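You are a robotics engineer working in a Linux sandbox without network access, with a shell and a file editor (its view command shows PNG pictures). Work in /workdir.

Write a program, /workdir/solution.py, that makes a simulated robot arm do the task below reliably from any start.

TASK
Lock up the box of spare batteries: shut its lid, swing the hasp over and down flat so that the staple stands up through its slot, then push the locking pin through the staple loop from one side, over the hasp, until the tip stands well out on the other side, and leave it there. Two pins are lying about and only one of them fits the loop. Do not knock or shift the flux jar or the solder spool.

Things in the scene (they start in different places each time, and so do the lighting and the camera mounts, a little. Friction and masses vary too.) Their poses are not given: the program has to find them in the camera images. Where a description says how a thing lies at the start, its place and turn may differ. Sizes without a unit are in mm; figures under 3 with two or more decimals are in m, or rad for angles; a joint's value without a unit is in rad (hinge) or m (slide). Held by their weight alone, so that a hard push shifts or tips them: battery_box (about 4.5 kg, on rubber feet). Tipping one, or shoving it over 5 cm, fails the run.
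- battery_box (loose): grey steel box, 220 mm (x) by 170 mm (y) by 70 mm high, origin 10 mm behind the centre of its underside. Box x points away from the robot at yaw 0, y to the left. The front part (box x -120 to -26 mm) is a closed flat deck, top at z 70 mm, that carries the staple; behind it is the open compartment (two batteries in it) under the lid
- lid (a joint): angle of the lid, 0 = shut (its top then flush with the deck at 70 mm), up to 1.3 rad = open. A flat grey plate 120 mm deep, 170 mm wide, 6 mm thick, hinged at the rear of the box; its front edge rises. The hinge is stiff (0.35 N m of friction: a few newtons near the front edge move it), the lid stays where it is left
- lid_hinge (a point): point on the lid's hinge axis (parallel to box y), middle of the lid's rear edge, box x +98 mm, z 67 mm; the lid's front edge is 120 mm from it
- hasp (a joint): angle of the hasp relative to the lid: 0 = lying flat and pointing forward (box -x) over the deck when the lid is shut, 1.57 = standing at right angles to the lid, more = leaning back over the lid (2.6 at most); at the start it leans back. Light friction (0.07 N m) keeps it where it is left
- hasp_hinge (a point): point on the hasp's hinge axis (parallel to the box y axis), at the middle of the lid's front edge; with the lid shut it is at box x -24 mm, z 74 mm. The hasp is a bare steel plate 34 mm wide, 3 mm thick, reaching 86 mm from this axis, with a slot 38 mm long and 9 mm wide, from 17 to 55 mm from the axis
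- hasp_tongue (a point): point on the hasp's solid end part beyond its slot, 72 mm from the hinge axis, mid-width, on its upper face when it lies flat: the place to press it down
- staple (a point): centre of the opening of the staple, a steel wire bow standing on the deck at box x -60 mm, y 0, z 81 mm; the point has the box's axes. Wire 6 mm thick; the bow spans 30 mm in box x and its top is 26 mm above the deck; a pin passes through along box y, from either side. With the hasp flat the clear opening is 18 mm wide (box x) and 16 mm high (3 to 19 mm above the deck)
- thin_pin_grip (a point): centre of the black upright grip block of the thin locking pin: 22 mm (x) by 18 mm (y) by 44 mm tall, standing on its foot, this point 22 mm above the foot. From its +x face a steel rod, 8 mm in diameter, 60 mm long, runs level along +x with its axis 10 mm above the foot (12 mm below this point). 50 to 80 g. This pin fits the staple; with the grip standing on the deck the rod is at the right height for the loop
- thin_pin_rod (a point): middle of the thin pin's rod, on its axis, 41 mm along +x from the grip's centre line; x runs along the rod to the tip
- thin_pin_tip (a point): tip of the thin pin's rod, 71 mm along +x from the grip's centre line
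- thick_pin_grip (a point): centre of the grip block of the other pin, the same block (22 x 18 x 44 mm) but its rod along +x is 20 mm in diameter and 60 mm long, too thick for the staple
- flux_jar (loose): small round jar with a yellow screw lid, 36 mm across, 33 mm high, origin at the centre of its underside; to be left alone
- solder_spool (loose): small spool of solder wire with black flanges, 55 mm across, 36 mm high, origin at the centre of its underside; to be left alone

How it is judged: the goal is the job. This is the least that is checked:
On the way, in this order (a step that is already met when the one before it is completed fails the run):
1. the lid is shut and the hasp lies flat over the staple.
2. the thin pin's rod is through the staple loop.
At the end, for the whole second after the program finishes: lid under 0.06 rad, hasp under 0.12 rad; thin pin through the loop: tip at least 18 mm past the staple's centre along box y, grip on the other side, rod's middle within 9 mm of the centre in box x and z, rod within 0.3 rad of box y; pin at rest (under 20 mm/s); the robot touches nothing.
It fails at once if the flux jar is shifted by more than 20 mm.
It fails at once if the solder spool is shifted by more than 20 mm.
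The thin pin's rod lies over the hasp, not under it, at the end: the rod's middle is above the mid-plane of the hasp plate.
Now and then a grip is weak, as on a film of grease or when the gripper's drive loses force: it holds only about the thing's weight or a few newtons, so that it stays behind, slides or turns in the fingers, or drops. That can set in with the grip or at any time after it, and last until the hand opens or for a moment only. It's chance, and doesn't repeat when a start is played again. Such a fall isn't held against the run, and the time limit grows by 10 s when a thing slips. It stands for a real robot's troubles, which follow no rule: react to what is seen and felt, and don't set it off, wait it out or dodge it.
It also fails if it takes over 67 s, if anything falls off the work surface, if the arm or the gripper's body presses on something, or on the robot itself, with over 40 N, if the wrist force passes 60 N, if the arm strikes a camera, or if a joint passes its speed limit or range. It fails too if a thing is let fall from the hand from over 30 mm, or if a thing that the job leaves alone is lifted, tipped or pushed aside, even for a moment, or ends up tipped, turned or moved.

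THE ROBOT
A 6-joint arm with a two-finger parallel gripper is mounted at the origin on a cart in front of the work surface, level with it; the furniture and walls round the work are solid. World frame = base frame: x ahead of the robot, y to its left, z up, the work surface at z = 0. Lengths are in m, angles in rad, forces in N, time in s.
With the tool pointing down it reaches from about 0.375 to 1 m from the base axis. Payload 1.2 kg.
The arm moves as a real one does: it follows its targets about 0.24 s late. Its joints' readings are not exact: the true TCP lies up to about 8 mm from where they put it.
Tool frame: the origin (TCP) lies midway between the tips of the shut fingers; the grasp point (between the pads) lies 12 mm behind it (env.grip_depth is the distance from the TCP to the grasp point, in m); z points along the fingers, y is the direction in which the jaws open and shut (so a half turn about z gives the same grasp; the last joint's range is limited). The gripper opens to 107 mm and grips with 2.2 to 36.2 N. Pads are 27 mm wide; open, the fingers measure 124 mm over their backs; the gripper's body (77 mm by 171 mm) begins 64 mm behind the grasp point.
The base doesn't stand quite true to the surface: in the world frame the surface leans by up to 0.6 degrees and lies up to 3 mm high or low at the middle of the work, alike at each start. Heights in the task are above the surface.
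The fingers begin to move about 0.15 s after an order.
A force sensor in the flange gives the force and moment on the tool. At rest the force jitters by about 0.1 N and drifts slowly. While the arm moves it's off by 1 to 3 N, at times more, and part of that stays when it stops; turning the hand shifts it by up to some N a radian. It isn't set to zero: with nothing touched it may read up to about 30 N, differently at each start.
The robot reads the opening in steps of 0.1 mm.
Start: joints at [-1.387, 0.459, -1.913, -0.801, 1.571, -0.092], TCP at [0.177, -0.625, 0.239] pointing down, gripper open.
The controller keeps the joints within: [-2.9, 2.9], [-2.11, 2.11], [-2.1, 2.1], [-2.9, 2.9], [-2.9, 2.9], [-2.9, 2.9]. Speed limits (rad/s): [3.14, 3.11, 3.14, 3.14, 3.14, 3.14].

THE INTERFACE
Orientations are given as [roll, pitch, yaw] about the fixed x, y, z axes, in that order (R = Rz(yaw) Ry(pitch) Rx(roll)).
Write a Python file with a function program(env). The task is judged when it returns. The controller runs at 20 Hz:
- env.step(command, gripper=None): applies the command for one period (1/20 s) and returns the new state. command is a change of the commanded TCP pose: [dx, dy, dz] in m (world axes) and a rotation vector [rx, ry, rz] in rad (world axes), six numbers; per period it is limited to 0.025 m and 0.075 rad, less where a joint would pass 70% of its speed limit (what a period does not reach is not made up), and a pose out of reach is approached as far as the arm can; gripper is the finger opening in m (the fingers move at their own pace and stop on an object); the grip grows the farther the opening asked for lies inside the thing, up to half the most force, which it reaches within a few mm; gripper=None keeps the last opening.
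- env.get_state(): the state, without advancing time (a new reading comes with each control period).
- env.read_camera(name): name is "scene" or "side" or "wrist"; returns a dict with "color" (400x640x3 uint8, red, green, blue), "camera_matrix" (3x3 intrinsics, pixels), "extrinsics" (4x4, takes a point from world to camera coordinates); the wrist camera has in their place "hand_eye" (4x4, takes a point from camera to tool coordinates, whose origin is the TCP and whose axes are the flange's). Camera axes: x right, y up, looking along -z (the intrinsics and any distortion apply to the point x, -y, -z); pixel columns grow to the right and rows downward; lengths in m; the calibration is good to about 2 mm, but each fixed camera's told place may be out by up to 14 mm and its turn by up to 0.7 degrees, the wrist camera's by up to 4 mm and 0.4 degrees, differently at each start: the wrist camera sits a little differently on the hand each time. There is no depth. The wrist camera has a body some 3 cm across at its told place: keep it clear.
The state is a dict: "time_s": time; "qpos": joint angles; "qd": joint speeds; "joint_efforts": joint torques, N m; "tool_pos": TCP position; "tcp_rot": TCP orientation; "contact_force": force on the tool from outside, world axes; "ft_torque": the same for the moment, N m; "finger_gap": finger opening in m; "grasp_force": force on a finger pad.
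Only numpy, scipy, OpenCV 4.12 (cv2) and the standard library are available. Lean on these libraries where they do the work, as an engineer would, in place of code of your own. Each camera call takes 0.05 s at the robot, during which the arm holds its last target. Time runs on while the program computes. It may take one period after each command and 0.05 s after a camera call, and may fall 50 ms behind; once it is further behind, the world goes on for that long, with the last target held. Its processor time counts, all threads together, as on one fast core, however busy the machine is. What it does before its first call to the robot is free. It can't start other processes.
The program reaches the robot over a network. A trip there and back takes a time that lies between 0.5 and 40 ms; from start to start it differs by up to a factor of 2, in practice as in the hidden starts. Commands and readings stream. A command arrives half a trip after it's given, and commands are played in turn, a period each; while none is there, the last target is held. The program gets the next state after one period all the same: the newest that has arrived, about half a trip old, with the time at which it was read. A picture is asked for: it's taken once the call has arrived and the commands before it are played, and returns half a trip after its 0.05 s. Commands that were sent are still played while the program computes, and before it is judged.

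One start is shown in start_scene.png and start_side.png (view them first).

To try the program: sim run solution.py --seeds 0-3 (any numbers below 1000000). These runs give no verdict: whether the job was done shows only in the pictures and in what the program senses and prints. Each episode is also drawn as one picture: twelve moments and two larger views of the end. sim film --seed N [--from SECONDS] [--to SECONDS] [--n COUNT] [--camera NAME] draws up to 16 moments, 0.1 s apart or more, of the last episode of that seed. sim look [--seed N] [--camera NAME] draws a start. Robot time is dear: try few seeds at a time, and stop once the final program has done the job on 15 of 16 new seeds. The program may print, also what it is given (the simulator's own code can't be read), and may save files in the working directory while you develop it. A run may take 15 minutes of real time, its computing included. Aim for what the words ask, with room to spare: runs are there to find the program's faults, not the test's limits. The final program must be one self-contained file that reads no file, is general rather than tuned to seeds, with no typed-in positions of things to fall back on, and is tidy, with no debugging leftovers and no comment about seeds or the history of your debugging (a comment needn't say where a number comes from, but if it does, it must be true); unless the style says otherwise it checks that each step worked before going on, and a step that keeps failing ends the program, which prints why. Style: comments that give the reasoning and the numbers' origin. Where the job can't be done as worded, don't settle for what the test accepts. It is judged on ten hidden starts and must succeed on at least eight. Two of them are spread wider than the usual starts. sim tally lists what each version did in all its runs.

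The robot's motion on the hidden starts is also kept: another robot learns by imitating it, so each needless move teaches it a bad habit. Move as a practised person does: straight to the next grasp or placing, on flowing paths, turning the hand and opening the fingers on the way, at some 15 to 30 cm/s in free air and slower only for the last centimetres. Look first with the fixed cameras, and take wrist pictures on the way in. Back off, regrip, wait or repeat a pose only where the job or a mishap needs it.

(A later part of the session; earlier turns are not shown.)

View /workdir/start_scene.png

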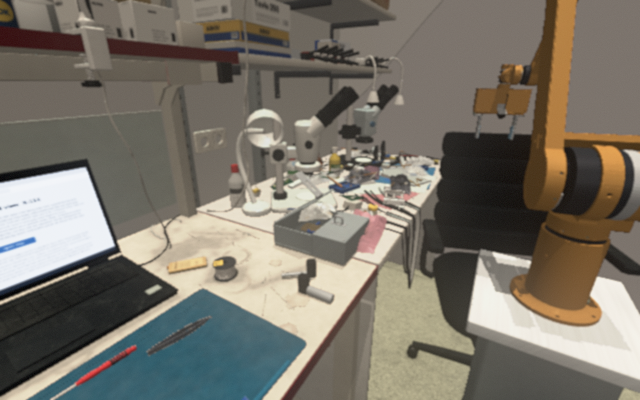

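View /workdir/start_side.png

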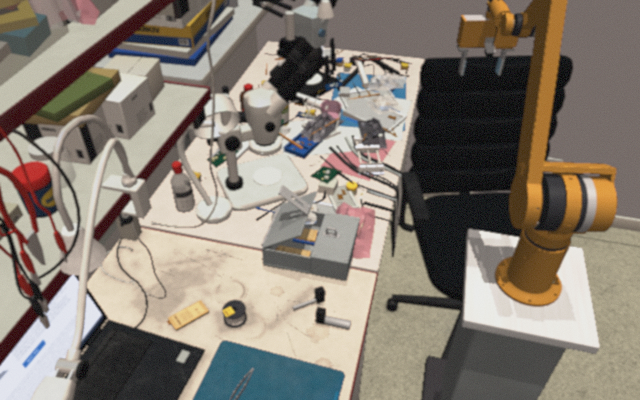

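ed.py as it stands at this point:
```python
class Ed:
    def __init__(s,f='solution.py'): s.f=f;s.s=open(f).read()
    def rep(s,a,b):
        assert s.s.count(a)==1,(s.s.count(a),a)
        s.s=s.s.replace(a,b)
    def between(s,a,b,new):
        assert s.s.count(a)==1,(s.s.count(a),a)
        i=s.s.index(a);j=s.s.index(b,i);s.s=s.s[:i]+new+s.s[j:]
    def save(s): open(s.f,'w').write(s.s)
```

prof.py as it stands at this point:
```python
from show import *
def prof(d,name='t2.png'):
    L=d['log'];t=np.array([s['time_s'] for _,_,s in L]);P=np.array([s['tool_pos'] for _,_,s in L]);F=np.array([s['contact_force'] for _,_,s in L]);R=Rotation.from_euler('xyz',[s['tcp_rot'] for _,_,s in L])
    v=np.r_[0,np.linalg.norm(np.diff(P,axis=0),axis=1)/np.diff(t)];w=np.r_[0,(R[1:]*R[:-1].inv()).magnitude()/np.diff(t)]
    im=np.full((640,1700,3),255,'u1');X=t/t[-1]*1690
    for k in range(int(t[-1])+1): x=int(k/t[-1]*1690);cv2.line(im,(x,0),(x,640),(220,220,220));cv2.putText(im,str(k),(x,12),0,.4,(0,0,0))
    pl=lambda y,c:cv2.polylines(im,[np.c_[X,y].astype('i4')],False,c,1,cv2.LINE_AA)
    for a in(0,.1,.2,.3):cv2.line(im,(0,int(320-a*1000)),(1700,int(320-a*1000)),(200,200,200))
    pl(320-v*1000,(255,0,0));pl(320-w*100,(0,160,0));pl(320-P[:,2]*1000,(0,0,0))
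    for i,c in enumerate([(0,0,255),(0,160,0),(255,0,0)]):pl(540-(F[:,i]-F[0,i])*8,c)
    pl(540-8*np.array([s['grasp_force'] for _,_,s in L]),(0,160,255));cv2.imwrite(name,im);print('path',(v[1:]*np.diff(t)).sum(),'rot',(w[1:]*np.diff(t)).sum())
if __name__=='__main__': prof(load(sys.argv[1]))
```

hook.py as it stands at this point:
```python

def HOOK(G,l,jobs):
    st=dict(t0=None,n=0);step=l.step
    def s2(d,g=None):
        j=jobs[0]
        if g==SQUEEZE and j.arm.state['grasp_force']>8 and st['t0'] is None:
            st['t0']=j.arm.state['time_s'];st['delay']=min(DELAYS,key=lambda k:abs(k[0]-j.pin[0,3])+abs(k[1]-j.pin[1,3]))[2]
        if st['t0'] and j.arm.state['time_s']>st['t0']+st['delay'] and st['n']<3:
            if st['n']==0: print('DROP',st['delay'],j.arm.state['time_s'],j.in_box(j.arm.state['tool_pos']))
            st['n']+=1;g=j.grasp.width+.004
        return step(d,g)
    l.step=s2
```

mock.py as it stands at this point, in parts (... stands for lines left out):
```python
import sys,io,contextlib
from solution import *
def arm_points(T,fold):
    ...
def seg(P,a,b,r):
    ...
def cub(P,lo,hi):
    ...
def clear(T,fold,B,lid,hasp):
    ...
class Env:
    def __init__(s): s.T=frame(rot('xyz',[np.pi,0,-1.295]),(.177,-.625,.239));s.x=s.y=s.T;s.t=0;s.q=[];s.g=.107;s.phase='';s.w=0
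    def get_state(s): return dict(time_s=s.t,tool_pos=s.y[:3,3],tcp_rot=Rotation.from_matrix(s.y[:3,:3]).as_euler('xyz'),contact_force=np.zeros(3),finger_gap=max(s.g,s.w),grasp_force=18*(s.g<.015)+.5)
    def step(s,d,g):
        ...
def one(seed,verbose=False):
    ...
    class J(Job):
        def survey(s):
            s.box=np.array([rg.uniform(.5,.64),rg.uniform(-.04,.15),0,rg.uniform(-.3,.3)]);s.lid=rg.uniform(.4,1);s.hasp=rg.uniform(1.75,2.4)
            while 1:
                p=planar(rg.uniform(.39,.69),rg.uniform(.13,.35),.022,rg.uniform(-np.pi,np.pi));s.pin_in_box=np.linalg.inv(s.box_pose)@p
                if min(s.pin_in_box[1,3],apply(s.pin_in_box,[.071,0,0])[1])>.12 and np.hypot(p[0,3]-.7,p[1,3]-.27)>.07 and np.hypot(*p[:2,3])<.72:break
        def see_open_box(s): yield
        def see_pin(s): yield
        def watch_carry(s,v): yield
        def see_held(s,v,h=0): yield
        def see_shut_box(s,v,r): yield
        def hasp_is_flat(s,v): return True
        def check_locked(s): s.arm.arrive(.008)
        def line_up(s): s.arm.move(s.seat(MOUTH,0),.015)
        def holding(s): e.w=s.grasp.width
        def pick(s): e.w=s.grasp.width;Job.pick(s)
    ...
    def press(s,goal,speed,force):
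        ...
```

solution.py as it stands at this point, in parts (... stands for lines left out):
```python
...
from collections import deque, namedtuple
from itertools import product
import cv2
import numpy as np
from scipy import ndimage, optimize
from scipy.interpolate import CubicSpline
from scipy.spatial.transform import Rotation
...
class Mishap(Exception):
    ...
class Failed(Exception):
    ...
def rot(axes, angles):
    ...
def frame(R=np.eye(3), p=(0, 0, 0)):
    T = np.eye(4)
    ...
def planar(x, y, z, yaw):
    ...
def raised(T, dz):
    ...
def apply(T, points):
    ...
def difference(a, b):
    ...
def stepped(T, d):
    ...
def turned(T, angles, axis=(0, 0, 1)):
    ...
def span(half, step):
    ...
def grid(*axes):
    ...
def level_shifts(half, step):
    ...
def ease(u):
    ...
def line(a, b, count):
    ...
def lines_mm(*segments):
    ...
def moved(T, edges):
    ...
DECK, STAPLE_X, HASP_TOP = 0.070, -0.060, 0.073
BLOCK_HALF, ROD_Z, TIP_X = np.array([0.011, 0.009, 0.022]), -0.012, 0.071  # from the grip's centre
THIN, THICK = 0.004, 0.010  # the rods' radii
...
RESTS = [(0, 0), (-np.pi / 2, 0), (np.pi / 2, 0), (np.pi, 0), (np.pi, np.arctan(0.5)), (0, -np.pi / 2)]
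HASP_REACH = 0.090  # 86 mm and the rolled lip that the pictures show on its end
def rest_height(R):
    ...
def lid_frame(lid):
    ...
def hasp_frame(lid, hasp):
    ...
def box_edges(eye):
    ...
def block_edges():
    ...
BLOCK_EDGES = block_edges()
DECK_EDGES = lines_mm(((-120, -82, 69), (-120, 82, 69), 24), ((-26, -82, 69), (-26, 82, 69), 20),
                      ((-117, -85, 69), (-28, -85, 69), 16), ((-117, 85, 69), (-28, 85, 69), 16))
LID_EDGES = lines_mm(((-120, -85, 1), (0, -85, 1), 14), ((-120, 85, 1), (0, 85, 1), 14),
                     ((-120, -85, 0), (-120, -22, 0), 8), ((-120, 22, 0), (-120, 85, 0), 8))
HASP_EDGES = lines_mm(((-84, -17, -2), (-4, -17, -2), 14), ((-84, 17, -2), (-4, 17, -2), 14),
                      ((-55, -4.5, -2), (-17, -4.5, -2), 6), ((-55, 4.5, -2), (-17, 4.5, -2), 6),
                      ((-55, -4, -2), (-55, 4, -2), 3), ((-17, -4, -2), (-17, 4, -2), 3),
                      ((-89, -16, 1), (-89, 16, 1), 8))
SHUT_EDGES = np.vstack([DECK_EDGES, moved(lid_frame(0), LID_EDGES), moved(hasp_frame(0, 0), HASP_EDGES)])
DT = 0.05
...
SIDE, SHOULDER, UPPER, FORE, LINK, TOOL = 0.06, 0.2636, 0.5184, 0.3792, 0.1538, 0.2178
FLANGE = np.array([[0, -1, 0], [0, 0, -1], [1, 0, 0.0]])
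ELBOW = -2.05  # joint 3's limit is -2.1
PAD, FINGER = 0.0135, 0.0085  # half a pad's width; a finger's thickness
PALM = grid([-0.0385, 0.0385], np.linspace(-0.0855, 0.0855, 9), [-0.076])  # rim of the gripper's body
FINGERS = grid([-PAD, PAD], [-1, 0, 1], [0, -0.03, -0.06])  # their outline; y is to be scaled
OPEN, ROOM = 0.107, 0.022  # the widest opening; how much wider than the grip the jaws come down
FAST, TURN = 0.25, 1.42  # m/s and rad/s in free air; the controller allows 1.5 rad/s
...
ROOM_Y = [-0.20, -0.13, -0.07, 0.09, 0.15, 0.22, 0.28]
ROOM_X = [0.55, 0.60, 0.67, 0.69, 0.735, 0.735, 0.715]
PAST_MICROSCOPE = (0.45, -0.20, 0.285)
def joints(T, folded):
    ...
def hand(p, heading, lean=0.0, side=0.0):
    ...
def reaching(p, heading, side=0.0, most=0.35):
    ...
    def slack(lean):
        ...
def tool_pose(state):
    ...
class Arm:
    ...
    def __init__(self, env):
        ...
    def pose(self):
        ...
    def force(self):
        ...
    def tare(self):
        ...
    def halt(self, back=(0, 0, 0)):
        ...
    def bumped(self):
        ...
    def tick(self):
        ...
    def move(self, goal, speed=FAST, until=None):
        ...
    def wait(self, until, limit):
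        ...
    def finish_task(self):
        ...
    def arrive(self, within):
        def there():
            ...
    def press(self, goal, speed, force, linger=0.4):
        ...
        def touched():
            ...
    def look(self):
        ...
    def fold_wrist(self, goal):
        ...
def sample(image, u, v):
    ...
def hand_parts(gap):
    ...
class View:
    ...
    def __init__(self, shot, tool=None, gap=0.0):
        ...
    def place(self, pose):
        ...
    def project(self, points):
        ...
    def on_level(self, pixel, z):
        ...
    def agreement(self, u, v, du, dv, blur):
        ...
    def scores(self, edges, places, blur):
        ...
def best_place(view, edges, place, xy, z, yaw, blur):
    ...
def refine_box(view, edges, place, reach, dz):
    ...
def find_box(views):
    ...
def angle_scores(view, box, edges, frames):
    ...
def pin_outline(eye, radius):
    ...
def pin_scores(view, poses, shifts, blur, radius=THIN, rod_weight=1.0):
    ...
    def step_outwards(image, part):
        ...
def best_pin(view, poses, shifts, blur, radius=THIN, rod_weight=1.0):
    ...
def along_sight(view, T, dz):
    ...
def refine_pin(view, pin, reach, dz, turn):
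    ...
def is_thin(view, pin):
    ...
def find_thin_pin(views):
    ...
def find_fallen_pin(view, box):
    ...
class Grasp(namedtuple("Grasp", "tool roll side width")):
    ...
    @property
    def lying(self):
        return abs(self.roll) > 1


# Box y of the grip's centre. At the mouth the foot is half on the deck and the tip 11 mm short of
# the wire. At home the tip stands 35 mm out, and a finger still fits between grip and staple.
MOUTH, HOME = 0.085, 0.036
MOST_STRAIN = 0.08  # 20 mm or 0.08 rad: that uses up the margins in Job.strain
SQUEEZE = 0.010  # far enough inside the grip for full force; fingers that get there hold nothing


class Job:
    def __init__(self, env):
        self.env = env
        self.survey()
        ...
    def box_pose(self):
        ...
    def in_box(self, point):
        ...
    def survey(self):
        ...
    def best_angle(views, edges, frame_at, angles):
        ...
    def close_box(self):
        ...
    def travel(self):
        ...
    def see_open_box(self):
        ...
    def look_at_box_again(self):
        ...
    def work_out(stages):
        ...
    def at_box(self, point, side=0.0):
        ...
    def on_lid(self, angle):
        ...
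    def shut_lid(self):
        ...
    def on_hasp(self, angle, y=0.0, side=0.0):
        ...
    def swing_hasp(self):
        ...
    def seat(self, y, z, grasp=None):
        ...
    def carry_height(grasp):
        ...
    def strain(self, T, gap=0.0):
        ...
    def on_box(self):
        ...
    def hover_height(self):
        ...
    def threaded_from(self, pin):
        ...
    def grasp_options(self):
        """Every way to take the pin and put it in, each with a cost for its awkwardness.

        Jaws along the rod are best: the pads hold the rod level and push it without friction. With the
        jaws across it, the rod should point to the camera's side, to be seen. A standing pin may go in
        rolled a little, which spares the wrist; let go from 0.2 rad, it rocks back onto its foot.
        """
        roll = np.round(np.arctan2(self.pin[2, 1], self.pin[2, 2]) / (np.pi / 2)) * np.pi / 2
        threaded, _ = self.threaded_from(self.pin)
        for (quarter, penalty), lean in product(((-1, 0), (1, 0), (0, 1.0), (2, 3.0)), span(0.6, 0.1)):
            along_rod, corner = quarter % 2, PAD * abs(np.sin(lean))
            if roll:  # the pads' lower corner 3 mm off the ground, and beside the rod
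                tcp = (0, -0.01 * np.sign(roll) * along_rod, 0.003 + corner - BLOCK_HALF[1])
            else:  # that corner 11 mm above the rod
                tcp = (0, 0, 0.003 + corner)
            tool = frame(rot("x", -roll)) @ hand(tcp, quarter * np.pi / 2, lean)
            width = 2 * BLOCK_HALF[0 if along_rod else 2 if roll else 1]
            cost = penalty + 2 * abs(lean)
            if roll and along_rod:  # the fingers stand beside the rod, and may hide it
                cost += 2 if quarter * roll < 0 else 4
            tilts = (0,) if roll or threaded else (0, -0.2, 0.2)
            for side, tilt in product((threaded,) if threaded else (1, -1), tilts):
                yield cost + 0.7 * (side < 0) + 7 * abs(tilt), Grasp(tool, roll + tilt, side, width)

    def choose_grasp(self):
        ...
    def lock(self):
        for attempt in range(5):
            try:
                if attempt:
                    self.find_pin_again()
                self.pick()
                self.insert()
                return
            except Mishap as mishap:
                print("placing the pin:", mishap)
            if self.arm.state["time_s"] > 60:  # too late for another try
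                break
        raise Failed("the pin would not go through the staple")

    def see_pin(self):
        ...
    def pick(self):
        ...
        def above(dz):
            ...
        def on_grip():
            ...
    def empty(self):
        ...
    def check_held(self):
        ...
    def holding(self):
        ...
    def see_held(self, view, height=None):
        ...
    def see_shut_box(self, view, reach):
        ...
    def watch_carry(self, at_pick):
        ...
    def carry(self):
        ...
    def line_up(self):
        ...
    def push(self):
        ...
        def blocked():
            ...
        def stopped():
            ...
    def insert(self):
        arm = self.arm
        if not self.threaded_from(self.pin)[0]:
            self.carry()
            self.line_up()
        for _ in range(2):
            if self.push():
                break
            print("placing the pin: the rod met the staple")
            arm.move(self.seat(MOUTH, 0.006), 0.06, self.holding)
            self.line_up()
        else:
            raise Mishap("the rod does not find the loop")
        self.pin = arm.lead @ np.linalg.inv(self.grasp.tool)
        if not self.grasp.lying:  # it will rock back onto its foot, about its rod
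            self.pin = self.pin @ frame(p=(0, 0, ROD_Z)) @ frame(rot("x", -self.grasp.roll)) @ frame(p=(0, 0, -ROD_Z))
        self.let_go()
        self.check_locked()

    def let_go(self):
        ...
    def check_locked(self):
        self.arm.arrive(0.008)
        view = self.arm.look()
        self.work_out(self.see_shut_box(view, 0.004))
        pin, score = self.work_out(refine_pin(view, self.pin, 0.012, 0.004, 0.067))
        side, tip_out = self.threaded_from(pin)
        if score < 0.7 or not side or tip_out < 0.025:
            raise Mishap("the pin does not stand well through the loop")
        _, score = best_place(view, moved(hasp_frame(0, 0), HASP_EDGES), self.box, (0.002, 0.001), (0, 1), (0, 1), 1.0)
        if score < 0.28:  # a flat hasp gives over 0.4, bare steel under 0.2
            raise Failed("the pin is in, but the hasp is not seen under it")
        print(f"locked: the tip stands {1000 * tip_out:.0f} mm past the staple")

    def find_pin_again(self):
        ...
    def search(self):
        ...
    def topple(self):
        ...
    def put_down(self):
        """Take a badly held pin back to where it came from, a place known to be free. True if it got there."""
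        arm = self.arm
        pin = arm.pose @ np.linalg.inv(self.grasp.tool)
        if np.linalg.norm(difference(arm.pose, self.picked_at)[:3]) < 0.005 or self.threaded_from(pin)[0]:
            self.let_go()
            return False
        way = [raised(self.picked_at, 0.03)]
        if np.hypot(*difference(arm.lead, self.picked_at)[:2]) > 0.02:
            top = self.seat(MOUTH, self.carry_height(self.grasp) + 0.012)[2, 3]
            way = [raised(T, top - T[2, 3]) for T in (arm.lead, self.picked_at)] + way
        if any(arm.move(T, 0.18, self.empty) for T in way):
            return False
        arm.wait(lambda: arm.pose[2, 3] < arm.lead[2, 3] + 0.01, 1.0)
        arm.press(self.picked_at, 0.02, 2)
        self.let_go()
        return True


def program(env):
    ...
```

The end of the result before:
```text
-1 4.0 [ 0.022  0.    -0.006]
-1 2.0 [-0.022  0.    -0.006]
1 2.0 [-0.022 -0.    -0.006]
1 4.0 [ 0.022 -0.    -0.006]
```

```bash
cd /workdir && sed -i 's/cost += 2 if quarter \* roll < 0 else 4/cost += 2 if quarter * roll > 0 else 4/' solution.py
sed -i "s/st\['n'\]<3:/st['n']<(3 if st['delay']<2 else 22):/; s/g=j.grasp.width+.004/g=j.grasp.width+.004 if st['delay']<2 else .06/" hook.py
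(cat solution.py wrap.py hook.py; echo "DELAYS=[(.548,.323,1.5),(.495,.261,2.0),(.494,.176,1.9)]") > dev.py; sim run dev.py --seeds 5,7,9 2>&1 | cut -c1-200 | grep -v "survey\|see_open\|shut_lid\|swing_hasp\|see_pin\|Gimbal\|snap(\|r = f"
```

```text
seed 5: ran (23.81 s, 0.73 s of it while the program computed)
  peaks (forces smoothed over 0.04 s; joint_speed as a share of its limit): {'wrist_N': 20.58, 'joint_speed': 0.4}
  printed:
     3.54 refine_box [ 0.5348 -0.0042 -0.003  -0.093 ] 0.6839 
     5.94 choose_grasp  ('[ 0.     0.     0.003  3.142  0.    -1.571]', 1)
    11.96 refine_pin [ 0.494  0.176  0.021  0.     0.    -0.111] 1.4917 
    13.21 pick  (0.021903, 18.070358633995056)
    13.38 see_held 0.0 ('[ 0.001  0.     0.004  3.142  0.    -1.571]', 1)
    DROP 1.9 15.1833 [-0.0592  0.0953  0.1207]
    15.28 refine_box [ 0.5298 -0.0007 -0.0028 -0.089 ] 0.5652 
    15.33 see_held 0.0 ('[ 0.002 -0.     0.004  3.142  0.    -1.571]', 1)
    placing the pin: the pin slipped out
    16.39 find_fallen_pin [ 0.487  0.088  0.089  0.     0.    -1.7  ] 
    16.39 choose_grasp  ('[ 0.     0.     0.003  3.142  0.    -1.571]', 1)
    16.85 refine_pin [ 0.485  0.089  0.092  0.     0.    -1.71 ] 1.6084 
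    18.10 pick  (0.021903, 18.02472084760666)
    18.27 see_held 0.0 ('[ 0.001  0.001  0.004  3.142  0.    -1.571]', 1)
    18.43 refine_box [ 0.5302 -0.0007 -0.0008 -0.102 ] 0.4708 
    18.48 see_held 0.0 ('[ 0.001  0.001  0.004  3.142  0.    -1.571]', 1)
    19.79 refine_box [ 0.5298 -0.0007  0.0002 -0.108 ] 0.4876 
    19.84 see_held 0.0 ('[ 0.002  0.     0.005  3.142  0.    -1.571]', 1)
    19.84 line_up  
    21.49 push 1.0 
    22.44 refine_box [ 0.5303 -0.0007 -0.0008 -0.108 ] 0.5542 
    22.44 refine_pin [ 0.475  0.041  0.09   0.     0.    -1.689] 1.3462 
    locked: the tip stands 36 mm past the staple
    22.44 check_locked  
    data/run_1799221649373.pkl
seed 7: ran (21.03 s, 0.38 s of it while the program computed)
  peaks (forces smoothed over 0.04 s; joint_speed as a share of its limit): {'wrist_N': 21.13, 'joint_speed': 0.42}
  printed:
     3.56 refine_box [ 0.5693  0.0433  0.003  -0.11  ] 0.807 
     5.96 choose_grasp  ('[ 0.     0.     0.003  3.142  0.    -1.571]', 1)
    12.22 refine_pin [ 0.496  0.261  0.021  0.     0.    -1.923] 1.6383 
    13.47 pick  (0.021903, 18.048828542232513)
    13.64 see_held 0.0 ('[-0.001  0.     0.004  3.142  0.    -1.571]', 1)
    15.01 refine_box [ 0.5693  0.0423  0.0028 -0.116 ] 0.4943 
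    15.06 see_held 0.0 ('[-0.002  0.     0.004  3.142  0.    -1.571]', 1)
    DROP 2.0 15.5583 [-0.0602  0.0888  0.1077]
    16.88 refine_box [ 0.5693  0.0418  0.0018 -0.116 ] 0.437 
    16.93 see_held 0.0 ('[ 0.001  0.004 -0.003  3.142  0.    -1.571]', 1)
    16.93 line_up  
    18.73 push 1.0 
    19.68 refine_box [ 0.5703  0.0423  0.0008 -0.11  ] 0.5595 
    19.68 refine_pin [ 0.514  0.084  0.093  0.     0.    -1.677] 1.2659 
    locked: the tip stands 36 mm past the staple
    19.68 check_locked  
    data/run_1799221643358.pkl
seed 9: ran (33.36 s, 0.52 s of it while the program computed)
  peaks (forces smoothed over 0.04 s; joint_speed as a share of its limit): {'wrist_N': 22.89, 'joint_speed': 0.54}
  printed:
     3.55 refine_box [0.627  0.0465 0.005  0.112 ] 0.7627 
     6.50 choose_grasp  ('[ 0.     0.     0.006  3.142  0.2   -1.571]', 1)
    12.97 refine_pin [ 0.548  0.322  0.026  0.     0.    -0.439] 1.6387 
    14.27 pick  (0.021903, 18.0969375371933)
    14.43 see_held 0.0 ('[ 0.002  0.     0.007  3.142  0.2   -1.571]', 1)
    DROP 1.5 15.875 [-0.0558  0.1335  0.1246]
    16.14 refine_box [0.6205 0.0505 0.0045 0.105 ] 0.5523 
    16.19 see_held 0.0 ('[ 0.002  0.     0.007  3.142  0.2   -1.571]', 1)
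    placing the pin: the pin slipped out
    19.31 find_fallen_pin [0.526 0.22  0.029 3.142 0.464 2.56 ] 
    22.39 find_fallen_pin [ 0.546  0.251  0.014 -1.571  0.     3.08 ] 
    22.39 choose_grasp  ('[ 0.     0.002  0.01  -0.     1.271  1.571]', 1)
    23.73 refine_pin [ 0.547  0.248  0.01  -1.571  0.     3.08 ] 1.7001 
    25.57 pick  (0.021903, 18.073142766952515)
    25.74 see_held 1.0 ('[ 0.001  0.002  0.008 -0.     1.271  1.571]', 1)
    27.80 refine_box [0.6215 0.0525 0.0045 0.109 ] 0.455 
    27.85 see_held 0.0 ('[ 0.002  0.002  0.008 -0.     1.271  1.571]', 1)
    29.32 refine_box [0.621  0.0515 0.0045 0.103 ] 0.3774 
    29.37 see_held 0.0 ('[ 0.002  0.005  0.01  -0.     1.271  1.571]', 1)
    29.37 line_up  
    30.97 push 1.0 
    31.92 refine_box [0.6215 0.0515 0.0055 0.106 ] 0.6085 
    31.92 refine_pin [ 0.568  0.087  0.084 -1.571 -0.    -1.458] 1.2125 
    locked: the tip stands 30 mm past the staple
    31.92 check_locked  
    data/run_1799221668186.pkl
seed 5 drawn, picture: /workdir/pics/film_54_5.png
seed 7 drawn, picture: /workdir/pics/film_54_7.png
seed 9 drawn, picture: /workdir/pics/film_54_9.png
3 run
```

```bash
cd /workdir && python - <<'E'
from ed import Ed
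e=Ed()
e.rep('''                self.pick()
                self.insert()
                return
''','''                if self.threaded_from(self.pin)[1] < WELL_OUT:
                    self.pick()
                    self.insert()
                self.check_locked()
                return
''')
e.rep('''        self.let_go()
        self.check_locked()
''','''        self.let_go()
''')
e.rep("if score < 0.7 or not side or tip_out < 0.025:","if score < 0.7 or tip_out < WELL_OUT:")
e.rep("        side, tip_out = self.threaded_from(pin)\n","        _, tip_out = self.threaded_from(pin)\n")
e.rep("MOUTH, HOME = 0.085, 0.036\n","MOUTH, HOME = 0.085, 0.036\nWELL_OUT = 0.025  # of the tip past the staple's centre: 8 mm beyond the hasp's far edge\n")
e.save()
E
python prof.py data/run_1799221133515.pkl; sed -n '/^# -* the job/,$p' solution.py; python -m pyflakes solution.py; awk 'length>120{print FILENAME": "FNR": "length}' solution.py
```

View /workdir/t2.png

```text
path 1.8533359972014063 rot 9.228940641990352
# ----------------------------------------------------------------------------------------- the job

class Grasp(namedtuple("Grasp", "tool roll side width")):
    """tool: the hand's pose in the pin's frame; roll: the pin's turn about its rod as it goes in;
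    side: the sign of box y from which it goes in; width: of the grip between the jaws."""

    @property
    def lying(self):
        return abs(self.roll) > 1


# Box y of the grip's centre. At the mouth the foot is half on the deck and the tip 11 mm short of
# the wire. At home the tip stands 35 mm out, and a finger still fits between grip and staple.
MOUTH, HOME = 0.085, 0.036
WELL_OUT = 0.025  # of the tip past the staple's centre: 8 mm beyond the hasp's far edge
MOST_STRAIN = 0.08  # 20 mm or 0.08 rad: that uses up the margins in Job.strain
SQUEEZE = 0.010  # far enough inside the grip for full force; fingers that get there hold nothing


class Job:
    def __init__(self, env):
        self.env = env
        self.survey()
        self.arm = Arm(env)

    @property
    def box_pose(self):
        return planar(*self.box)

    def in_box(self, point):
        return apply(np.linalg.inv(self.box_pose), point)

    def survey(self):
        views = [View(self.env.read_camera(name)) for name in ("side", "scene")]
        places = find_box(views)
        self.box = np.mean(places, 0)
        # The box serves as a landmark: make both cameras agree on it, and keep the pin relative to it.
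        for view, place in zip(views, places):
            view.place(self.box_pose @ np.linalg.inv(planar(*place)) @ view.pose)
        self.far_views = [(view, self.box) for view in views]
        self.lid = self.best_angle(self.far_views, LID_EDGES, lid_frame, np.arange(0.1, 1.35, 0.03))
        self.pin_in_box = np.linalg.inv(self.box_pose) @ find_thin_pin(views)

    @staticmethod
    def best_angle(views, edges, frame_at, angles):
        frames = [frame_at(angle) for angle in angles]
        return angles[sum(angle_scores(view, box, edges, frames) for view, box in views).argmax()]

    # ---- lid and hasp

    def close_box(self):
        self.travel()
        for _ in range(3):
            try:
                self.arm.finish_task()
                self.shut_lid()
                self.swing_hasp()
                return
            except Mishap as mishap:
                print("closing the box:", mishap)
                self.look_at_box_again()
        raise Failed("the lid and hasp would not shut")

    def travel(self):
        """One sweep from the start to above the lid, 35 mm over the highest the hasp can stand."""
        arm = self.arm
        heading = arm.state["tcp_rot"][2]
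        x = min(apply(lid_frame(self.lid + 0.25), (-0.1, 0, 0.012))[0], 0.04)
        knots = np.array([arm.lead[:3, 3], PAST_MICROSCOPE, apply(self.box_pose, (x, 0.045, 0.25))])
        lengths = np.r_[0, np.cumsum(np.linalg.norm(np.diff(knots, axis=0), axis=1))]
        path, turn = CubicSpline(lengths / lengths[-1], knots, bc_type="natural"), self.box[3] - heading
        arm.task = self.see_open_box()
        for u in np.linspace(0, 1, 41)[1:]:
            arm.move(reaching(path(u), heading + u * turn, 0.3 * ease((u - 0.8) / 0.2), 0.45 * u * u),
                     0.29 if u < 0.8 else 0.21)

    def see_open_box(self):
        while self.in_box(self.arm.state["tool_pos"])[1] < -0.07:
            yield
        view = self.arm.look()
        self.arm.jaw = 0.0
        yield
        edges = np.vstack([DECK_EDGES, moved(lid_frame(self.lid), LID_EDGES)[::2]])
        box, score = yield from refine_box(view, edges, self.box, 0.032, 0.008)
        self.hasp = 2.3
        if score < 0.3:
            raise Mishap("the wrist camera does not show the box where it should be")
        self.box = box
        yield
        views = self.far_views + [(view, box)] * 2  # the near picture counts double
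        self.lid = self.best_angle(views, LID_EDGES, lid_frame, self.lid + span(0.08, 0.02))
        self.hasp = self.best_angle(views, HASP_EDGES, lambda a: hasp_frame(self.lid, a), np.arange(1.5, 2.62, 0.05))

    def look_at_box_again(self):
        arm = self.arm
        arm.task = None
        x, y, _ = self.in_box(arm.lead[:3, 3])
        arm.move(self.at_box((x, y, 0.25)), 0.15)
        arm.jaw = OPEN
        arm.move(self.at_box((0, -0.03, 0.26)))
        arm.arrive(0.003)
        view = arm.look()
        arm.jaw = 0.0
        self.box, _ = self.work_out(refine_box(view, DECK_EDGES, self.box, 0.04, 0.008))
        views = [(view, self.box)]
        self.lid = self.best_angle(views, LID_EDGES, lid_frame, np.arange(0, 1.32, 0.03))
        self.hasp = self.best_angle(views, HASP_EDGES, lambda a: hasp_frame(self.lid, a), np.arange(0, 2.62, 0.05))
        arm.move(self.at_box((0.02, 0.055, 0.25), 0.3), 0.15)

    @staticmethod
    def work_out(stages):
        """Run a generator to its end without moving, and give its result."""
        try:
            while True:
                next(stages)
        except StopIteration as end:
            return end.value

    def at_box(self, point, side=0.0):
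        return reaching(apply(self.box_pose, point), self.box[3], side)

    def on_lid(self, angle):
        """Shut fingers on the lid, 20 mm from its front edge, leaning sideways to pass the hasp."""
        spot, normal = apply(lid_frame(angle), (-0.1, 0.06, 0.003)), lid_frame(angle)[:3, 2]
        R = self.at_box(spot + 0.009 * normal, 0.45)[:3, :2]
        corner = np.abs(self.box_pose[:3, :3] @ normal @ R) @ [PAD, FINGER]
        return self.at_box(spot + corner * normal, 0.45)

    def shut_lid(self):
        arm = self.arm
        arm.tare()
        arm.move(self.on_lid(self.lid + 0.25), 0.18, arm.bumped)
        for angle in np.linspace(self.lid + 0.25, 0.08, 12):
            arm.move(self.on_lid(angle), np.interp(angle, [0.1, 0.4], [0.05, 0.15]), arm.bumped)
        contact = arm.press(self.on_lid(-0.14), 0.02, 5)
        # A picture gives the height to about 8 mm.
        if contact is None or abs(contact[2, 3] - self.on_lid(0)[2, 3]) > 0.011:
            raise Mishap("the lid did not stop level with the deck")
        self.box = self.box + [0, 0, contact[2, 3] - self.on_lid(0)[2, 3], 0]
        self.lid = 0.0

    def on_hasp(self, angle, y=0.0, side=0.0):
        """Fingers behind the hasp. While it leans back on them they push its lip, 28 mm above their
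        tips; after that the tips push the plate, and end on both sides of the staple."""
        radius = 0.045 + (HASP_REACH - 0.028 - 0.045) * ease(angle / 1.5)
        finger = np.pi / 2
        for _ in range(3):  # the place and the lean depend on each other
            face = min(angle, finger)
            point = (apply(hasp_frame(0, angle), (-radius - 0.028, y, HASP_TOP - 0.074))
                     + rot("y", face) @ (0.028, 0, PAD * abs(np.cos(finger - face))))
            finger = np.arccos(self.box_pose[:3, 0] @ self.at_box(point)[:3, 2])
        return self.at_box(point, side)

    def swing_hasp(self):
        arm = self.arm
        start = min(self.hasp + 0.3, 2.75)  # the angle is seen to about 0.15 rad
        arm.move(raised(arm.lead, 0.012), 0.15)
        arm.jaw = 0.026  # both fingers on the 34 mm plate, and 10 mm to spare on each side of the wire
        self.pin = self.box_pose @ self.pin_in_box
        arm.task = self.choose_grasp()
        arm.move(self.on_hasp(start, 0.06, 0.35), 0.18, arm.bumped)
        arm.move(self.on_hasp(start), 0.16, arm.bumped)
        felt = self.hasp < 0.8  # a hasp that is nearly down is only met by the last press
        for angle in np.linspace(start, 0.1, 20):
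            arm.move(self.on_hasp(angle), np.interp(angle, [0.1, 0.7], [0.05, 0.17]), arm.bumped)
            felt |= angle < 0.7 and arm.state["grasp_force"] > 0.2  # its friction shows as 0.4 to 0.9 N on the pads
        if not felt:
            raise Mishap("the fingers missed the hasp")
        flat = self.on_hasp(0)
        contact = arm.press(raised(flat, -0.008), 0.018, 4)
        if contact is None or abs(contact[2, 3] - flat[2, 3]) > 0.005:
            raise Mishap("the hasp did not stop level with the deck")
        arm.move(raised(arm.lead, 0.04), 0.16)  # off the staple
        arm.finish_task()

    # ---- the pin

    def seat(self, y, z, grasp=None):
        """The hand's pose that has the rod in line with the loop, the grip y from it and z over the deck."""
        grasp = grasp or self.grasp
        R = rot("x", grasp.roll)
        rest = frame(R, (0, -ROD_Z * R[1, 2], rest_height(R)))
        return self.box_pose @ planar(STAPLE_X, grasp.side * y, DECK + z, -grasp.side * np.pi / 2) @ rest @ grasp.tool

    @staticmethod
    def carry_height(grasp):
        """Over the deck; from the far side the pin must pass the staple too, which is 26 mm high."""
        return 0.025 if grasp.side > 0 else 0.045

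    def strain(self, T, gap=0.0):
        """By how much a folded pose passes the joint limits or comes too near things, and its joint 6."""
        q, (x, y, z) = joints(T, True)
        limits = max(0, ELBOW - q[2]) + max(0, q[3] - 2.82) + max(0, abs(q[5]) - 2.8)
        furniture = x - np.interp(y, ROOM_Y, ROOM_X) + np.clip(z - 0.37, 0, 0.05) * (y > 0.05)  # the shelf
        palm, fingers = (self.in_box(apply(T, points)) for points in (PALM, FINGERS * [1, gap / 2 + FINGER, 1]))
        over_box = (np.abs(palm[:, :2] + [0.01, 0]) < [0.12, 0.095]).all(1)
        over_staple = (np.abs(palm[:, :2] - [STAPLE_X, 0]) < [0.035, 0.025]).all(1)
        low = (0.055 + 0.025 * over_box + 0.026 * over_staple - palm[:, 2]).max()  # 10 mm over what is there
        at_wall = ([0.114, 0.089, DECK] - np.abs(fingers + [0.01, 0, 0])).min(1).max()  # 4 mm off the box
        return limits + 4 * (max(0, furniture) + max(0, low)) + 20 * max(0, at_wall), q[5]

    def on_box(self):
        return self.in_box(self.pin[:3, 3])[2] > DECK / 2 + 0.011

    def hover_height(self):
        return 0.06 if self.on_box() else 0.09

    def threaded_from(self, pin):
        """The side from which the pin is already in the loop, or 0, and how far its tip stands out."""
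        grip, tip = self.in_box(apply(pin, [(0, 0, ROD_Z), (TIP_X, 0, ROD_Z)]))
        side = np.sign(grip[1])
        if abs(grip[1] - tip[1]) < TIP_X * np.cos(0.3) or side * tip[1] > 0.004:
            return 0, 0.0
        x, _, z = grip + (tip - grip) * grip[1] / (grip[1] - tip[1])
        return (side, -side * tip[1]) if abs(x - STAPLE_X) < 0.008 and abs(z - 0.081) < 0.009 else (0, 0.0)

    def grasp_options(self):
        """Every way to take the pin and put it in, each with a cost for its awkwardness.

        Jaws along the rod are best: the pads hold the rod level and push it without friction. With the
        jaws across it, the rod should point to the camera's side, to be seen. A standing pin may go in
        rolled a little, which spares the wrist; let go from 0.2 rad, it rocks back onto its foot.
        """
        roll = np.round(np.arctan2(self.pin[2, 1], self.pin[2, 2]) / (np.pi / 2)) * np.pi / 2
        threaded, _ = self.threaded_from(self.pin)
        for (quarter, penalty), lean in product(((-1, 0), (1, 0), (0, 1.0), (2, 3.0)), span(0.6, 0.1)):
            along_rod, corner = quarter % 2, PAD * abs(np.sin(lean))
            if roll:  # the pads' lower corner 3 mm off the ground, and beside the rod
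                tcp = (0, -0.01 * np.sign(roll) * along_rod, 0.003 + corner - BLOCK_HALF[1])
            else:  # that corner 11 mm above the rod
                tcp = (0, 0, 0.003 + corner)
            tool = frame(rot("x", -roll)) @ hand(tcp, quarter * np.pi / 2, lean)
            width = 2 * BLOCK_HALF[0 if along_rod else 2 if roll else 1]
            cost = penalty + 2 * abs(lean)
            if roll and along_rod:  # the fingers stand beside the rod, and may hide it
                cost += 2 if quarter * roll > 0 else 4
            tilts = (0,) if roll or threaded else (0, -0.2, 0.2)
            for side, tilt in product((threaded,) if threaded else (1, -1), tilts):
                yield cost + 0.7 * (side < 0) + 7 * abs(tilt), Grasp(tool, roll + tilt, side, width)

    def choose_grasp(self):
        """The least lean and turning that suit both the pick and the push. A generator."""
        now = joints(self.arm.lead, True)[0][5] if self.arm.folded else 1.0  # folding turns joint 6 this way
        best_cost, best_strain = np.inf, np.inf
        for count, (cost, grasp) in enumerate(sorted(self.grasp_options(), key=lambda option: option[0])):
            if cost > best_cost:
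                break
            if count % 6 == 0:
                yield
            pick, over = self.pin @ grasp.tool, self.seat(MOUTH, self.carry_height(grasp), grasp)
            strains, q6 = np.transpose([self.strain(pick, grasp.width + ROOM), self.strain(self.seat(HOME, 0, grasp))])
            turns = np.abs([q6[0] - q6[1], q6[0] - now])
            strain = strains.max() + (turns[0] > 3 or (self.arm.folded and turns[1] > 3))  # past joint 6's stop
            cost += turns @ [0.7, 0.2]
            if cost + 50 * strain < best_cost:
                lifted = raised(pick, over[2, 3] - pick[2, 3])
                way = [stepped(lifted, u * difference(lifted, over)) for u in np.linspace(0, 1, 5)]
                strain = max(strain, *(self.strain(T)[0] for T in [raised(pick, self.hover_height()), *way]))
            if cost + 50 * strain < best_cost:
                best_cost, best_strain, self.grasp = cost + 50 * strain, strain, grasp
        if best_strain > MOST_STRAIN:
            self.grasp = None

    def lock(self):
        for attempt in range(5):
            try:
                if attempt:
                    self.find_pin_again()
                if self.threaded_from(self.pin)[1] < WELL_OUT:
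                    self.pick()
                    self.insert()
                self.check_locked()
                return
            except Mishap as mishap:
                print("placing the pin:", mishap)
            if self.arm.state["time_s"] > 60:  # too late for another try
                break
        raise Failed("the pin would not go through the staple")

    def see_pin(self):
        arm = self.arm
        dz = 0.004 if arm.folded else 0.008  # the joints' errors change as the wrist folds
        while not arm.folded or np.linalg.norm(
                difference(arm.pose, self.pin @ self.grasp.tool) * [1, 1, 0, 0.15, 0.15, 0.15]) > 0.03:
            yield
        view = arm.look()
        yield
        pin, score = yield from refine_pin(view, self.pin, 0.024, dz, 0.2)
        if score < 0.9 or not is_thin(view, pin):
            raise Mishap("the thin pin is not where it was seen")
        self.pin = pin

    def pick(self):
        arm = self.arm

        def above(dz):
            return lambda: raised(self.pin @ self.grasp.tool, dz)

        if self.grasp is None:
            raise Failed("the pin lies where the hand can't take it safely")
        arm.jaw, arm.task = self.grasp.width + ROOM, self.see_pin()
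        if arm.folded:
            arm.move(raised(above(0)(), max(self.hover_height(), 0.115 - above(0)()[2, 3])))
        else:
            arm.fold_wrist(above(self.hover_height())())
        arm.move(above(0.032), 0.12)
        arm.finish_task()
        arm.move(above(0.028), 0.1)
        arm.tare()
        if self.grasp.lying:  # the fingertips may meet the ground
            arm.move(above(0.008), 0.06, arm.bumped)
            if arm.press(above(0), 0.018, 4) is not None:
                arm.move(raised(arm.lead, 0.002), 0.03)
        else:
            arm.move(above(0), 0.09, arm.bumped)
        arm.arrive(0.005)
        arm.jaw, self.picked_at = SQUEEZE, arm.lead

        def on_grip():
            return abs(arm.state["finger_gap"] - self.grasp.width) < 0.003

        arm.wait(lambda: on_grip() and arm.state["grasp_force"] > 8, 0.7)
        if not on_grip():
            raise Mishap("the fingers did not close on the grip")
        self.slid = False

    def empty(self):
        return self.arm.state["finger_gap"] < SQUEEZE + 0.002

    def check_held(self):
        if self.empty():
            raise Mishap("the pin slipped out")

    def holding(self):
        """Guards a move with the pin."""
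        self.check_held()
        self.arm.bumped()
        self.slid |= self.arm.state["grasp_force"] < 8  # a firm grip gives 18 N

    def see_held(self, view, height=None):
        """Correct the grasp from a picture, and tell whether the pin had moved in the fingers. A generator.

        The pads leave it free only to slide on them and to turn about the jaws' axis. Its size is no guide
        to its distance, so that is changed only if it rests at a known height. The rod counts for little
        here, because it looks like the box's long edges.
        """
        pin, axes = view.tool @ np.linalg.inv(self.grasp.tool), view.tool[:3, :3]
        shifts, near = grid(span(0.016, 0.0015), span(0.003, 0.0015), [0]) @ axes.T, level_shifts(0.0015, 0.0005)
        found, score = best_pin(view, pin[None], shifts, 1.5, rod_weight=0.3)
        yield
        pads = view.tool @ frame(p=(0, 0, -0.008))
        swings = turned(pads, span(0.75, 0.1), axes[:, 1]) @ np.linalg.inv(pads) @ pin
        swung, swung_score = best_pin(view, swings, shifts[::2], 1.5, rod_weight=0.3)
        if swung_score > score + 0.12:
            found, _ = best_pin(view, turned(swung, span(0.08, 0.02), axes[:, 1]), near, 1.0, rod_weight=0.5)
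        has_moved = np.linalg.norm(apply(found, (TIP_X, 0, ROD_Z)) - apply(pin, (TIP_X, 0, ROD_Z))) > 0.002
        if height is not None:
            found = along_sight(view, found, height - found[2, 3])
        found, score = best_pin(view, found[None], near, 1.0, rod_weight=0.5)
        grasp = self.grasp._replace(tool=np.linalg.inv(found) @ view.tool)
        if score < 0.3 or self.strain(self.seat(HOME, 0, grasp))[0] > 1.5 * MOST_STRAIN:
            raise Mishap("the pin has turned too far in the fingers")
        self.grasp = grasp
        return has_moved

    def see_shut_box(self, view, reach):
        box, score = yield from refine_box(view, SHUT_EDGES, self.box, reach, reach / 2)
        if score < 0.2:
            raise Mishap("the wrist camera does not show the staple")
        self.box = box

    def watch_carry(self, at_pick):
        arm = self.arm
        yield from self.see_held(at_pick, self.pin[2, 3])
        while np.linalg.norm(difference(arm.pose, self.seat(MOUTH, 0)) * [1, 1, 0, 0.15, 0.15, 0.15]) > 0.04:
            yield
        view = arm.look()
        yield
        yield from self.see_shut_box(view, 0.02)  # the joints' errors differ in the folded posture
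        has_moved = yield from self.see_held(view)
        self.slid |= has_moved

    def carry(self):
        arm = self.arm
        height = self.carry_height(self.grasp)
        arm.task = self.watch_carry(arm.look())
        arm.tare()
        arm.move(raised(arm.lead, max(0.03, self.seat(MOUTH, height)[2, 3] - arm.lead[2, 3])), 0.18, self.holding)
        arm.move(lambda: self.seat(MOUTH + 0.004, height), 0.22, self.holding)
        arm.move(lambda: self.seat(MOUTH + 0.004, 0.017), 0.06, self.holding)
        arm.wait(lambda: self.holding() or arm.task is None, 2.0)
        arm.finish_task()

    def line_up(self):
        """Stand the pin on the deck, which sets the rod's height, and see rod and staple in one picture,
        so that the camera's errors cancel."""
        arm = self.arm
        arm.tare()
        # A pin that has slid hangs low, so then it is felt for all the way. If nothing is felt, a weak
        # grip has let the deck push the pin up: it stands there all the same.
        if self.slid or arm.press(self.seat(MOUTH, 0.006), 0.04, 5, 0) is None:
            arm.press(self.seat(MOUTH, -0.008), 0.014, 2)
        view = arm.look()
        self.check_held()
        height = self.box[2]
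        arm.tick()
        self.work_out(self.see_shut_box(view, 0.004))
        self.box[2] = height
        arm.tick()
        self.work_out(self.see_held(view, (self.seat(MOUTH, 0) @ np.linalg.inv(self.grasp.tool))[2, 3]))

    def push(self):
        """Slide the pin home, its foot just off the deck; slowly until the tip is in the loop."""
        arm = self.arm
        home = HOME + 0.004 * self.grasp.lying  # low fingers need room beside the hasp
        inward = -self.grasp.side * self.box_pose[:3, 1]

        def blocked():
            self.check_held()
            return -arm.force @ inward > 4

        def stopped():
            return blocked() or np.linalg.norm(difference(arm.pose, arm.lead)[:3]) < 0.003

        reached = abs(self.in_box((arm.lead @ np.linalg.inv(self.grasp.tool))[:3, 3])[1])
        legs = [leg for leg in ((MOUTH - 0.004, 0.03), (0.06, 0.028), (home, 0.06)) if leg[0] < reached]
        if not any(arm.move(self.seat(y, 0.0015), speed, blocked) for y, speed in legs):
            arm.wait(stopped, 1.0)
        if blocked():
            arm.halt(-0.003 * inward)
            return False
        return True

    def insert(self):
        arm = self.arm
        if not self.threaded_from(self.pin)[0]:
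            self.carry()
            self.line_up()
        for _ in range(2):
            if self.push():
                break
            print("placing the pin: the rod met the staple")
            arm.move(self.seat(MOUTH, 0.006), 0.06, self.holding)
            self.line_up()
        else:
            raise Mishap("the rod does not find the loop")
        self.pin = arm.lead @ np.linalg.inv(self.grasp.tool)
        if not self.grasp.lying:  # it will rock back onto its foot, about its rod
            self.pin = self.pin @ frame(p=(0, 0, ROD_Z)) @ frame(rot("x", -self.grasp.roll)) @ frame(p=(0, 0, -ROD_Z))
        self.let_go()

    def let_go(self):
        """Open and rise. With the jaws along the rod, one finger has only 6 mm to the staple."""
        arm = self.arm
        arm.jaw = arm.state["finger_gap"] + (0.007 if abs(self.grasp.tool[0, 1]) > 0.7 else 0.02)
        arm.wait(lambda: arm.state["finger_gap"] > arm.jaw - 0.002, 0.6)
        arm.move(raised(arm.lead, 0.05), 0.15)

    def check_locked(self):
        self.arm.arrive(0.008)
        view = self.arm.look()
        self.work_out(self.see_shut_box(view, 0.004))
        pin, score = self.work_out(refine_pin(view, self.pin, 0.012, 0.004, 0.067))
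        _, tip_out = self.threaded_from(pin)
        if score < 0.7 or tip_out < WELL_OUT:
            raise Mishap("the pin does not stand well through the loop")
        _, score = best_place(view, moved(hasp_frame(0, 0), HASP_EDGES), self.box, (0.002, 0.001), (0, 1), (0, 1), 1.0)
        if score < 0.28:  # a flat hasp gives over 0.4, bare steel under 0.2
            raise Failed("the pin is in, but the hasp is not seen under it")
        print(f"locked: the tip stands {1000 * tip_out:.0f} mm past the staple")

    def find_pin_again(self):
        """After a mishap: put down what is still held, or else find the pin, and choose a new grasp."""
        arm = self.arm
        arm.task = None
        if not (arm.jaw == SQUEEZE and not self.empty() and self.put_down()):
            for _ in range(3):
                self.search()
                if abs(self.pin[2, 0]) < 0.2 and self.pin[2, 2] > -0.5:  # on its foot or its side
                    break
                self.topple()
            else:
                raise Failed("the fallen pin would not tip onto its side")
        self.work_out(self.choose_grasp())

    def search(self):
        """Look from here first, then from over the bench and the box."""
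        arm = self.arm
        arm.move(raised(arm.lead, max(0, 0.125 - arm.lead[2, 3])), 0.18)
        arm.jaw = OPEN
        for y in (None, self.box[1] + 0.17, self.box[1], self.box[1] + 0.28):
            if y is not None:  # near the bench's edge, where the folded wrist is clear of the furniture
                arm.move(hand((0.46, y, 0.17), np.pi, -0.2))
            arm.arrive(0.003)
            arm.wait(lambda: arm.state["finger_gap"] > OPEN - 0.005, 0.8)
            pin = find_fallen_pin(arm.look(), self.box)
            if pin is not None:
                self.pin = pin
                return
        raise Failed("the thin pin is not to be seen on the bench or the box")

    def topple(self):
        """No grasp from above can bring an upended pin's rod down to the loop, so nudge it onto its side:
        towards the middle of the box if it is on it, else away from it. It tips after some 15 mm."""
        arm = self.arm
        spot, across = apply(self.pin, (0, 0, ROD_Z)), self.pin[:3, 1]
        spot[2] = self.pin[2, 3] - rest_height(self.pin) + 0.033
        away = across * np.sign(across @ (spot - self.box[:3])) * (-1 if self.on_box() else 1)
        now, options = joints(arm.lead, True)[0][5], []
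        for way, half, lean, aside in product((1, -1), (1, -1), span(0.6, 0.2), span(0.012, 0.012)):
            centre = spot + aside * np.cross(across, (0, 0, 1)) + [0, 0, PAD * abs(np.sin(lean))]
            heading = np.arctan2(across[1], across[0]) + half * np.pi / 2
            start, end = (hand(centre + way * d * away, heading, lean) for d in (-0.032, 0.014))
            strains, q6 = np.transpose([self.strain(start), self.strain(end)])
            turn = abs(q6[0] - now)
            strain = strains.max() + (turn > 3)
            cost = 2 * abs(lean) + 2 * (way < 0) + 100 * abs(aside) + 0.3 * turn
            options.append((cost + 50 * strain, strain, start, end))
        _, strain, start, end = min(options, key=lambda option: option[0])
        if strain > MOST_STRAIN:
            raise Failed("the pin has fallen where the hand can't reach it safely")
        arm.jaw = 0.0
        arm.move(raised(start, max(0.04, 0.115 - start[2, 3])))
        arm.tare()
        arm.move(start, 0.12, arm.bumped)
        arm.move(end, 0.07, arm.bumped)

    def put_down(self):
        """Take a badly held pin back to where it came from, a place known to be free. True if it got there."""
        arm = self.arm
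        pin = arm.pose @ np.linalg.inv(self.grasp.tool)
        if np.linalg.norm(difference(arm.pose, self.picked_at)[:3]) < 0.005 or self.threaded_from(pin)[0]:
            self.let_go()
            return False
        way = [raised(self.picked_at, 0.03)]
        if np.hypot(*difference(arm.lead, self.picked_at)[:2]) > 0.02:
            top = self.seat(MOUTH, self.carry_height(self.grasp) + 0.012)[2, 3]
            way = [raised(T, top - T[2, 3]) for T in (arm.lead, self.picked_at)] + way
        if any(arm.move(T, 0.18, self.empty) for T in way):
            return False
        arm.wait(lambda: arm.pose[2, 3] < arm.lead[2, 3] + 0.01, 1.0)
        arm.press(self.picked_at, 0.02, 2)
        self.let_go()
        return True


def program(env):
    try:
        job = Job(env)
        job.close_box()
        job.lock()
    except (Failed, Mishap) as reason:
        print("stopped:", reason)
```

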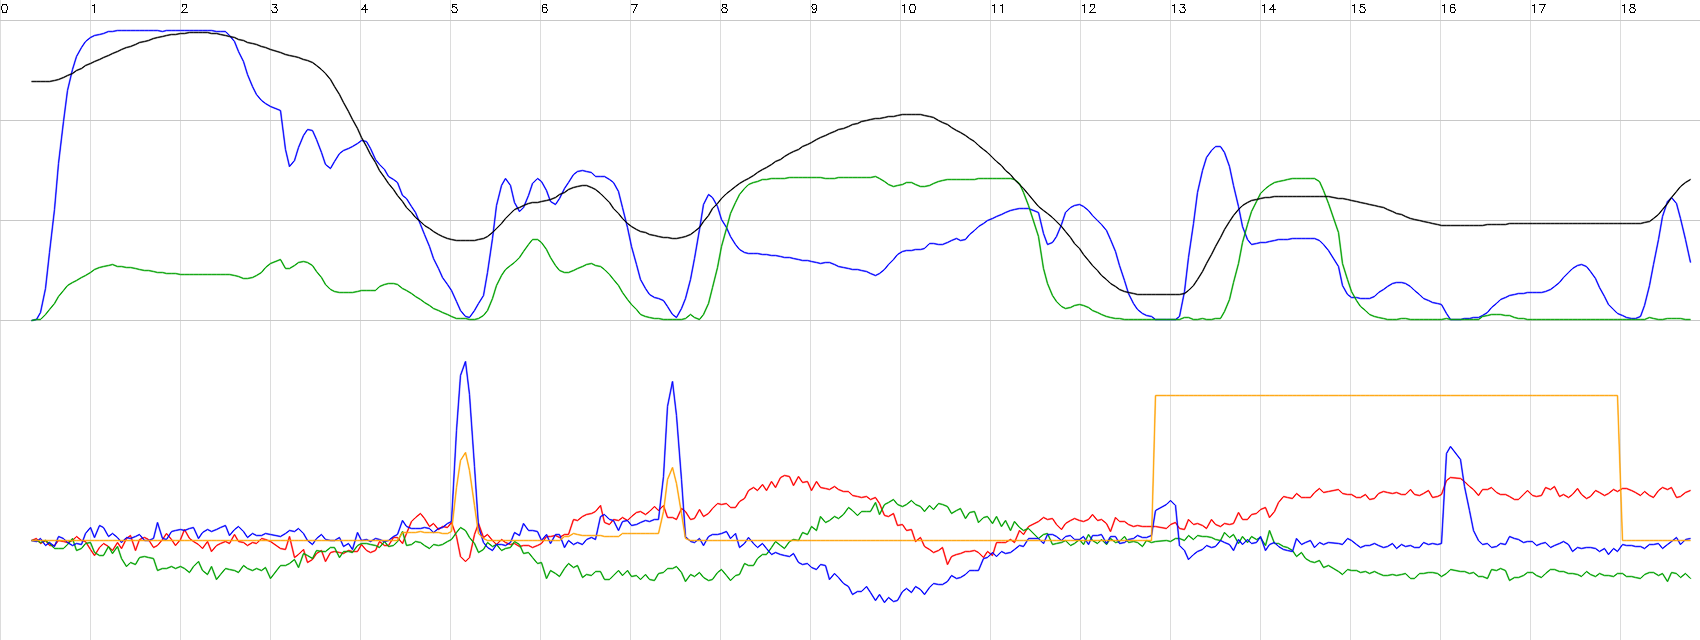

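```bash
cd /workdir && python - <<'E'
from ed import Ed
e=Ed()
e.between("    def close_box(self):","    def travel(self):",'''    def close_box(self):
        for attempt in range(3):
            try:
                if attempt:
                    self.look_at_box_again()
                else:
                    self.travel()
                self.shut_lid()
                self.swing_hasp()
                return
            except Mishap as mishap:
                print("closing the box:", mishap)
        raise Failed("the lid and hasp would not shut")

''')
e.rep('''                     0.29 if u < 0.8 else 0.21)
''','''                     0.29 if u < 0.8 else 0.21)
        arm.finish_task()
''')
e.rep("        self.hasp = 2.3\n","")
e.rep('''        self.box, _ = self.work_out(refine_box(view, DECK_EDGES, self.box, 0.04, 0.008))
        views = [(view, self.box)]
''','''        box, score = self.work_out(refine_box(view, DECK_EDGES, self.box, 0.04, 0.008))
        if score < 0.25:
            raise Mishap("the wrist camera does not show the box")
        self.box, views = box, [(view, box)]
''')
e.save()
E
sed -e 's/rg.uniform(.5,.64),rg.uniform(-.04,.15),0,rg.uniform(-.3,.3)/rg.uniform(.48,.66),rg.uniform(-.06,.17),0,rg.uniform(-.42,.42)/; s/s.lid=rg.uniform(.4,1);s.hasp=rg.uniform(1.75,2.4)/s.lid=rg.uniform(.3,1.15);s.hasp=rg.uniform(1.65,2.55)/; s/rg.uniform(.39,.69),rg.uniform(.13,.35)/rg.uniform(.37,.71),rg.uniform(.11,.39)/; s/if v<.015/if v<.004/' mock.py > mockw.py; OMP_NUM_THREADS=1 python mockw.py 0 200 | sort -n | grep -v '{}$' | cut -c1-230
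```

```text
10 [ 0.65 -0.01  0.    0.28] 0.43 2.11 [0.42 0.3 ] 2.1 k 1 lean 0.6 side -1 [3.1, 5.0, 7.8, 12.1, 18.5] {'micro': (-0.008, 'inser')}
30 AttributeError("'NoneType' object has no attribute 'width'") [ 0.52  0.04 -0.   -0.34] [0.66 0.2 ] -2.453078872108608
46 [ 0.64 -0.04 -0.   -0.19] 0.83 2.49 [0.4  0.29] 1.7 k 1 lean 0.6 side -1 [3.0, 5.3, 8.3, 12.6, 18.8] {'micro': (-0.001, 'swing'), 'lamp': (-0.006, 'swing')}
60 [ 0.54 -0.05 -0.   -0.37] 1.14 2.43 [0.56 0.38] 3.1 k 0 lean 0.1 side 1 [2.7, 5.1, 7.9, 12.5, 17.8] {'micro': (-0.007, 'swing')}
72 [ 0.63 -0.06 -0.   -0.23] 0.40 2.29 [0.48 0.27] -2.8 k -1 lean 0.3 side 1 [2.9, 4.9, 7.8, 12.1, 17.1] {'micro': (-0.016, 'swing')}
80 [ 0.61 -0.06 -0.   -0.39] 0.81 2.18 [0.45 0.29] 1.7 k 1 lean 0.4 side -1 [2.9, 5.1, 7.9, 12.4, 18.5] {'micro': (0.0, 'swing')}
82 [ 0.66  0.14 -0.   -0.24] 1.13 2.02 [0.49 0.35] -2.6 k -1 lean 0.3 side 1 [3.6, 6.0, 8.8, 13.1, 17.7] {'shelf': (0.004, 'shut_')}
92 AttributeError("'NoneType' object has no attribute 'width'") [ 0.59 -0.04 -0.   -0.13] [0.66 0.12] -3.124405246537777
106 [ 0.66 -0.05 -0.   -0.32] 0.69 2.52 [0.39 0.38] -2.2 k -1 lean 0.5 side 1 [3.1, 5.2, 8.2, 12.5, 18.2] {'cord1': (-0.004, 'swing'), 'micro': (-0.016, 'swing'), 'lamp': (-0.022, 'swing')}
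120 [ 0.63 -0.05 -0.   -0.21] 0.86 2.17 [0.56 0.26] -0.8 k -1 lean 0.3 side 1 [3.0, 5.2, 8.0, 12.7, 17.5] {'micro': (-0.003, 'swing')}
145 [ 0.59  0.   -0.    0.31] 0.48 2.44 [0.6  0.19] 1.7 k 1 lean 0.6 side -1 [3.0, 4.9, 7.7, 11.7, 17.3] {'micro': (0.004, 'inser')}
```

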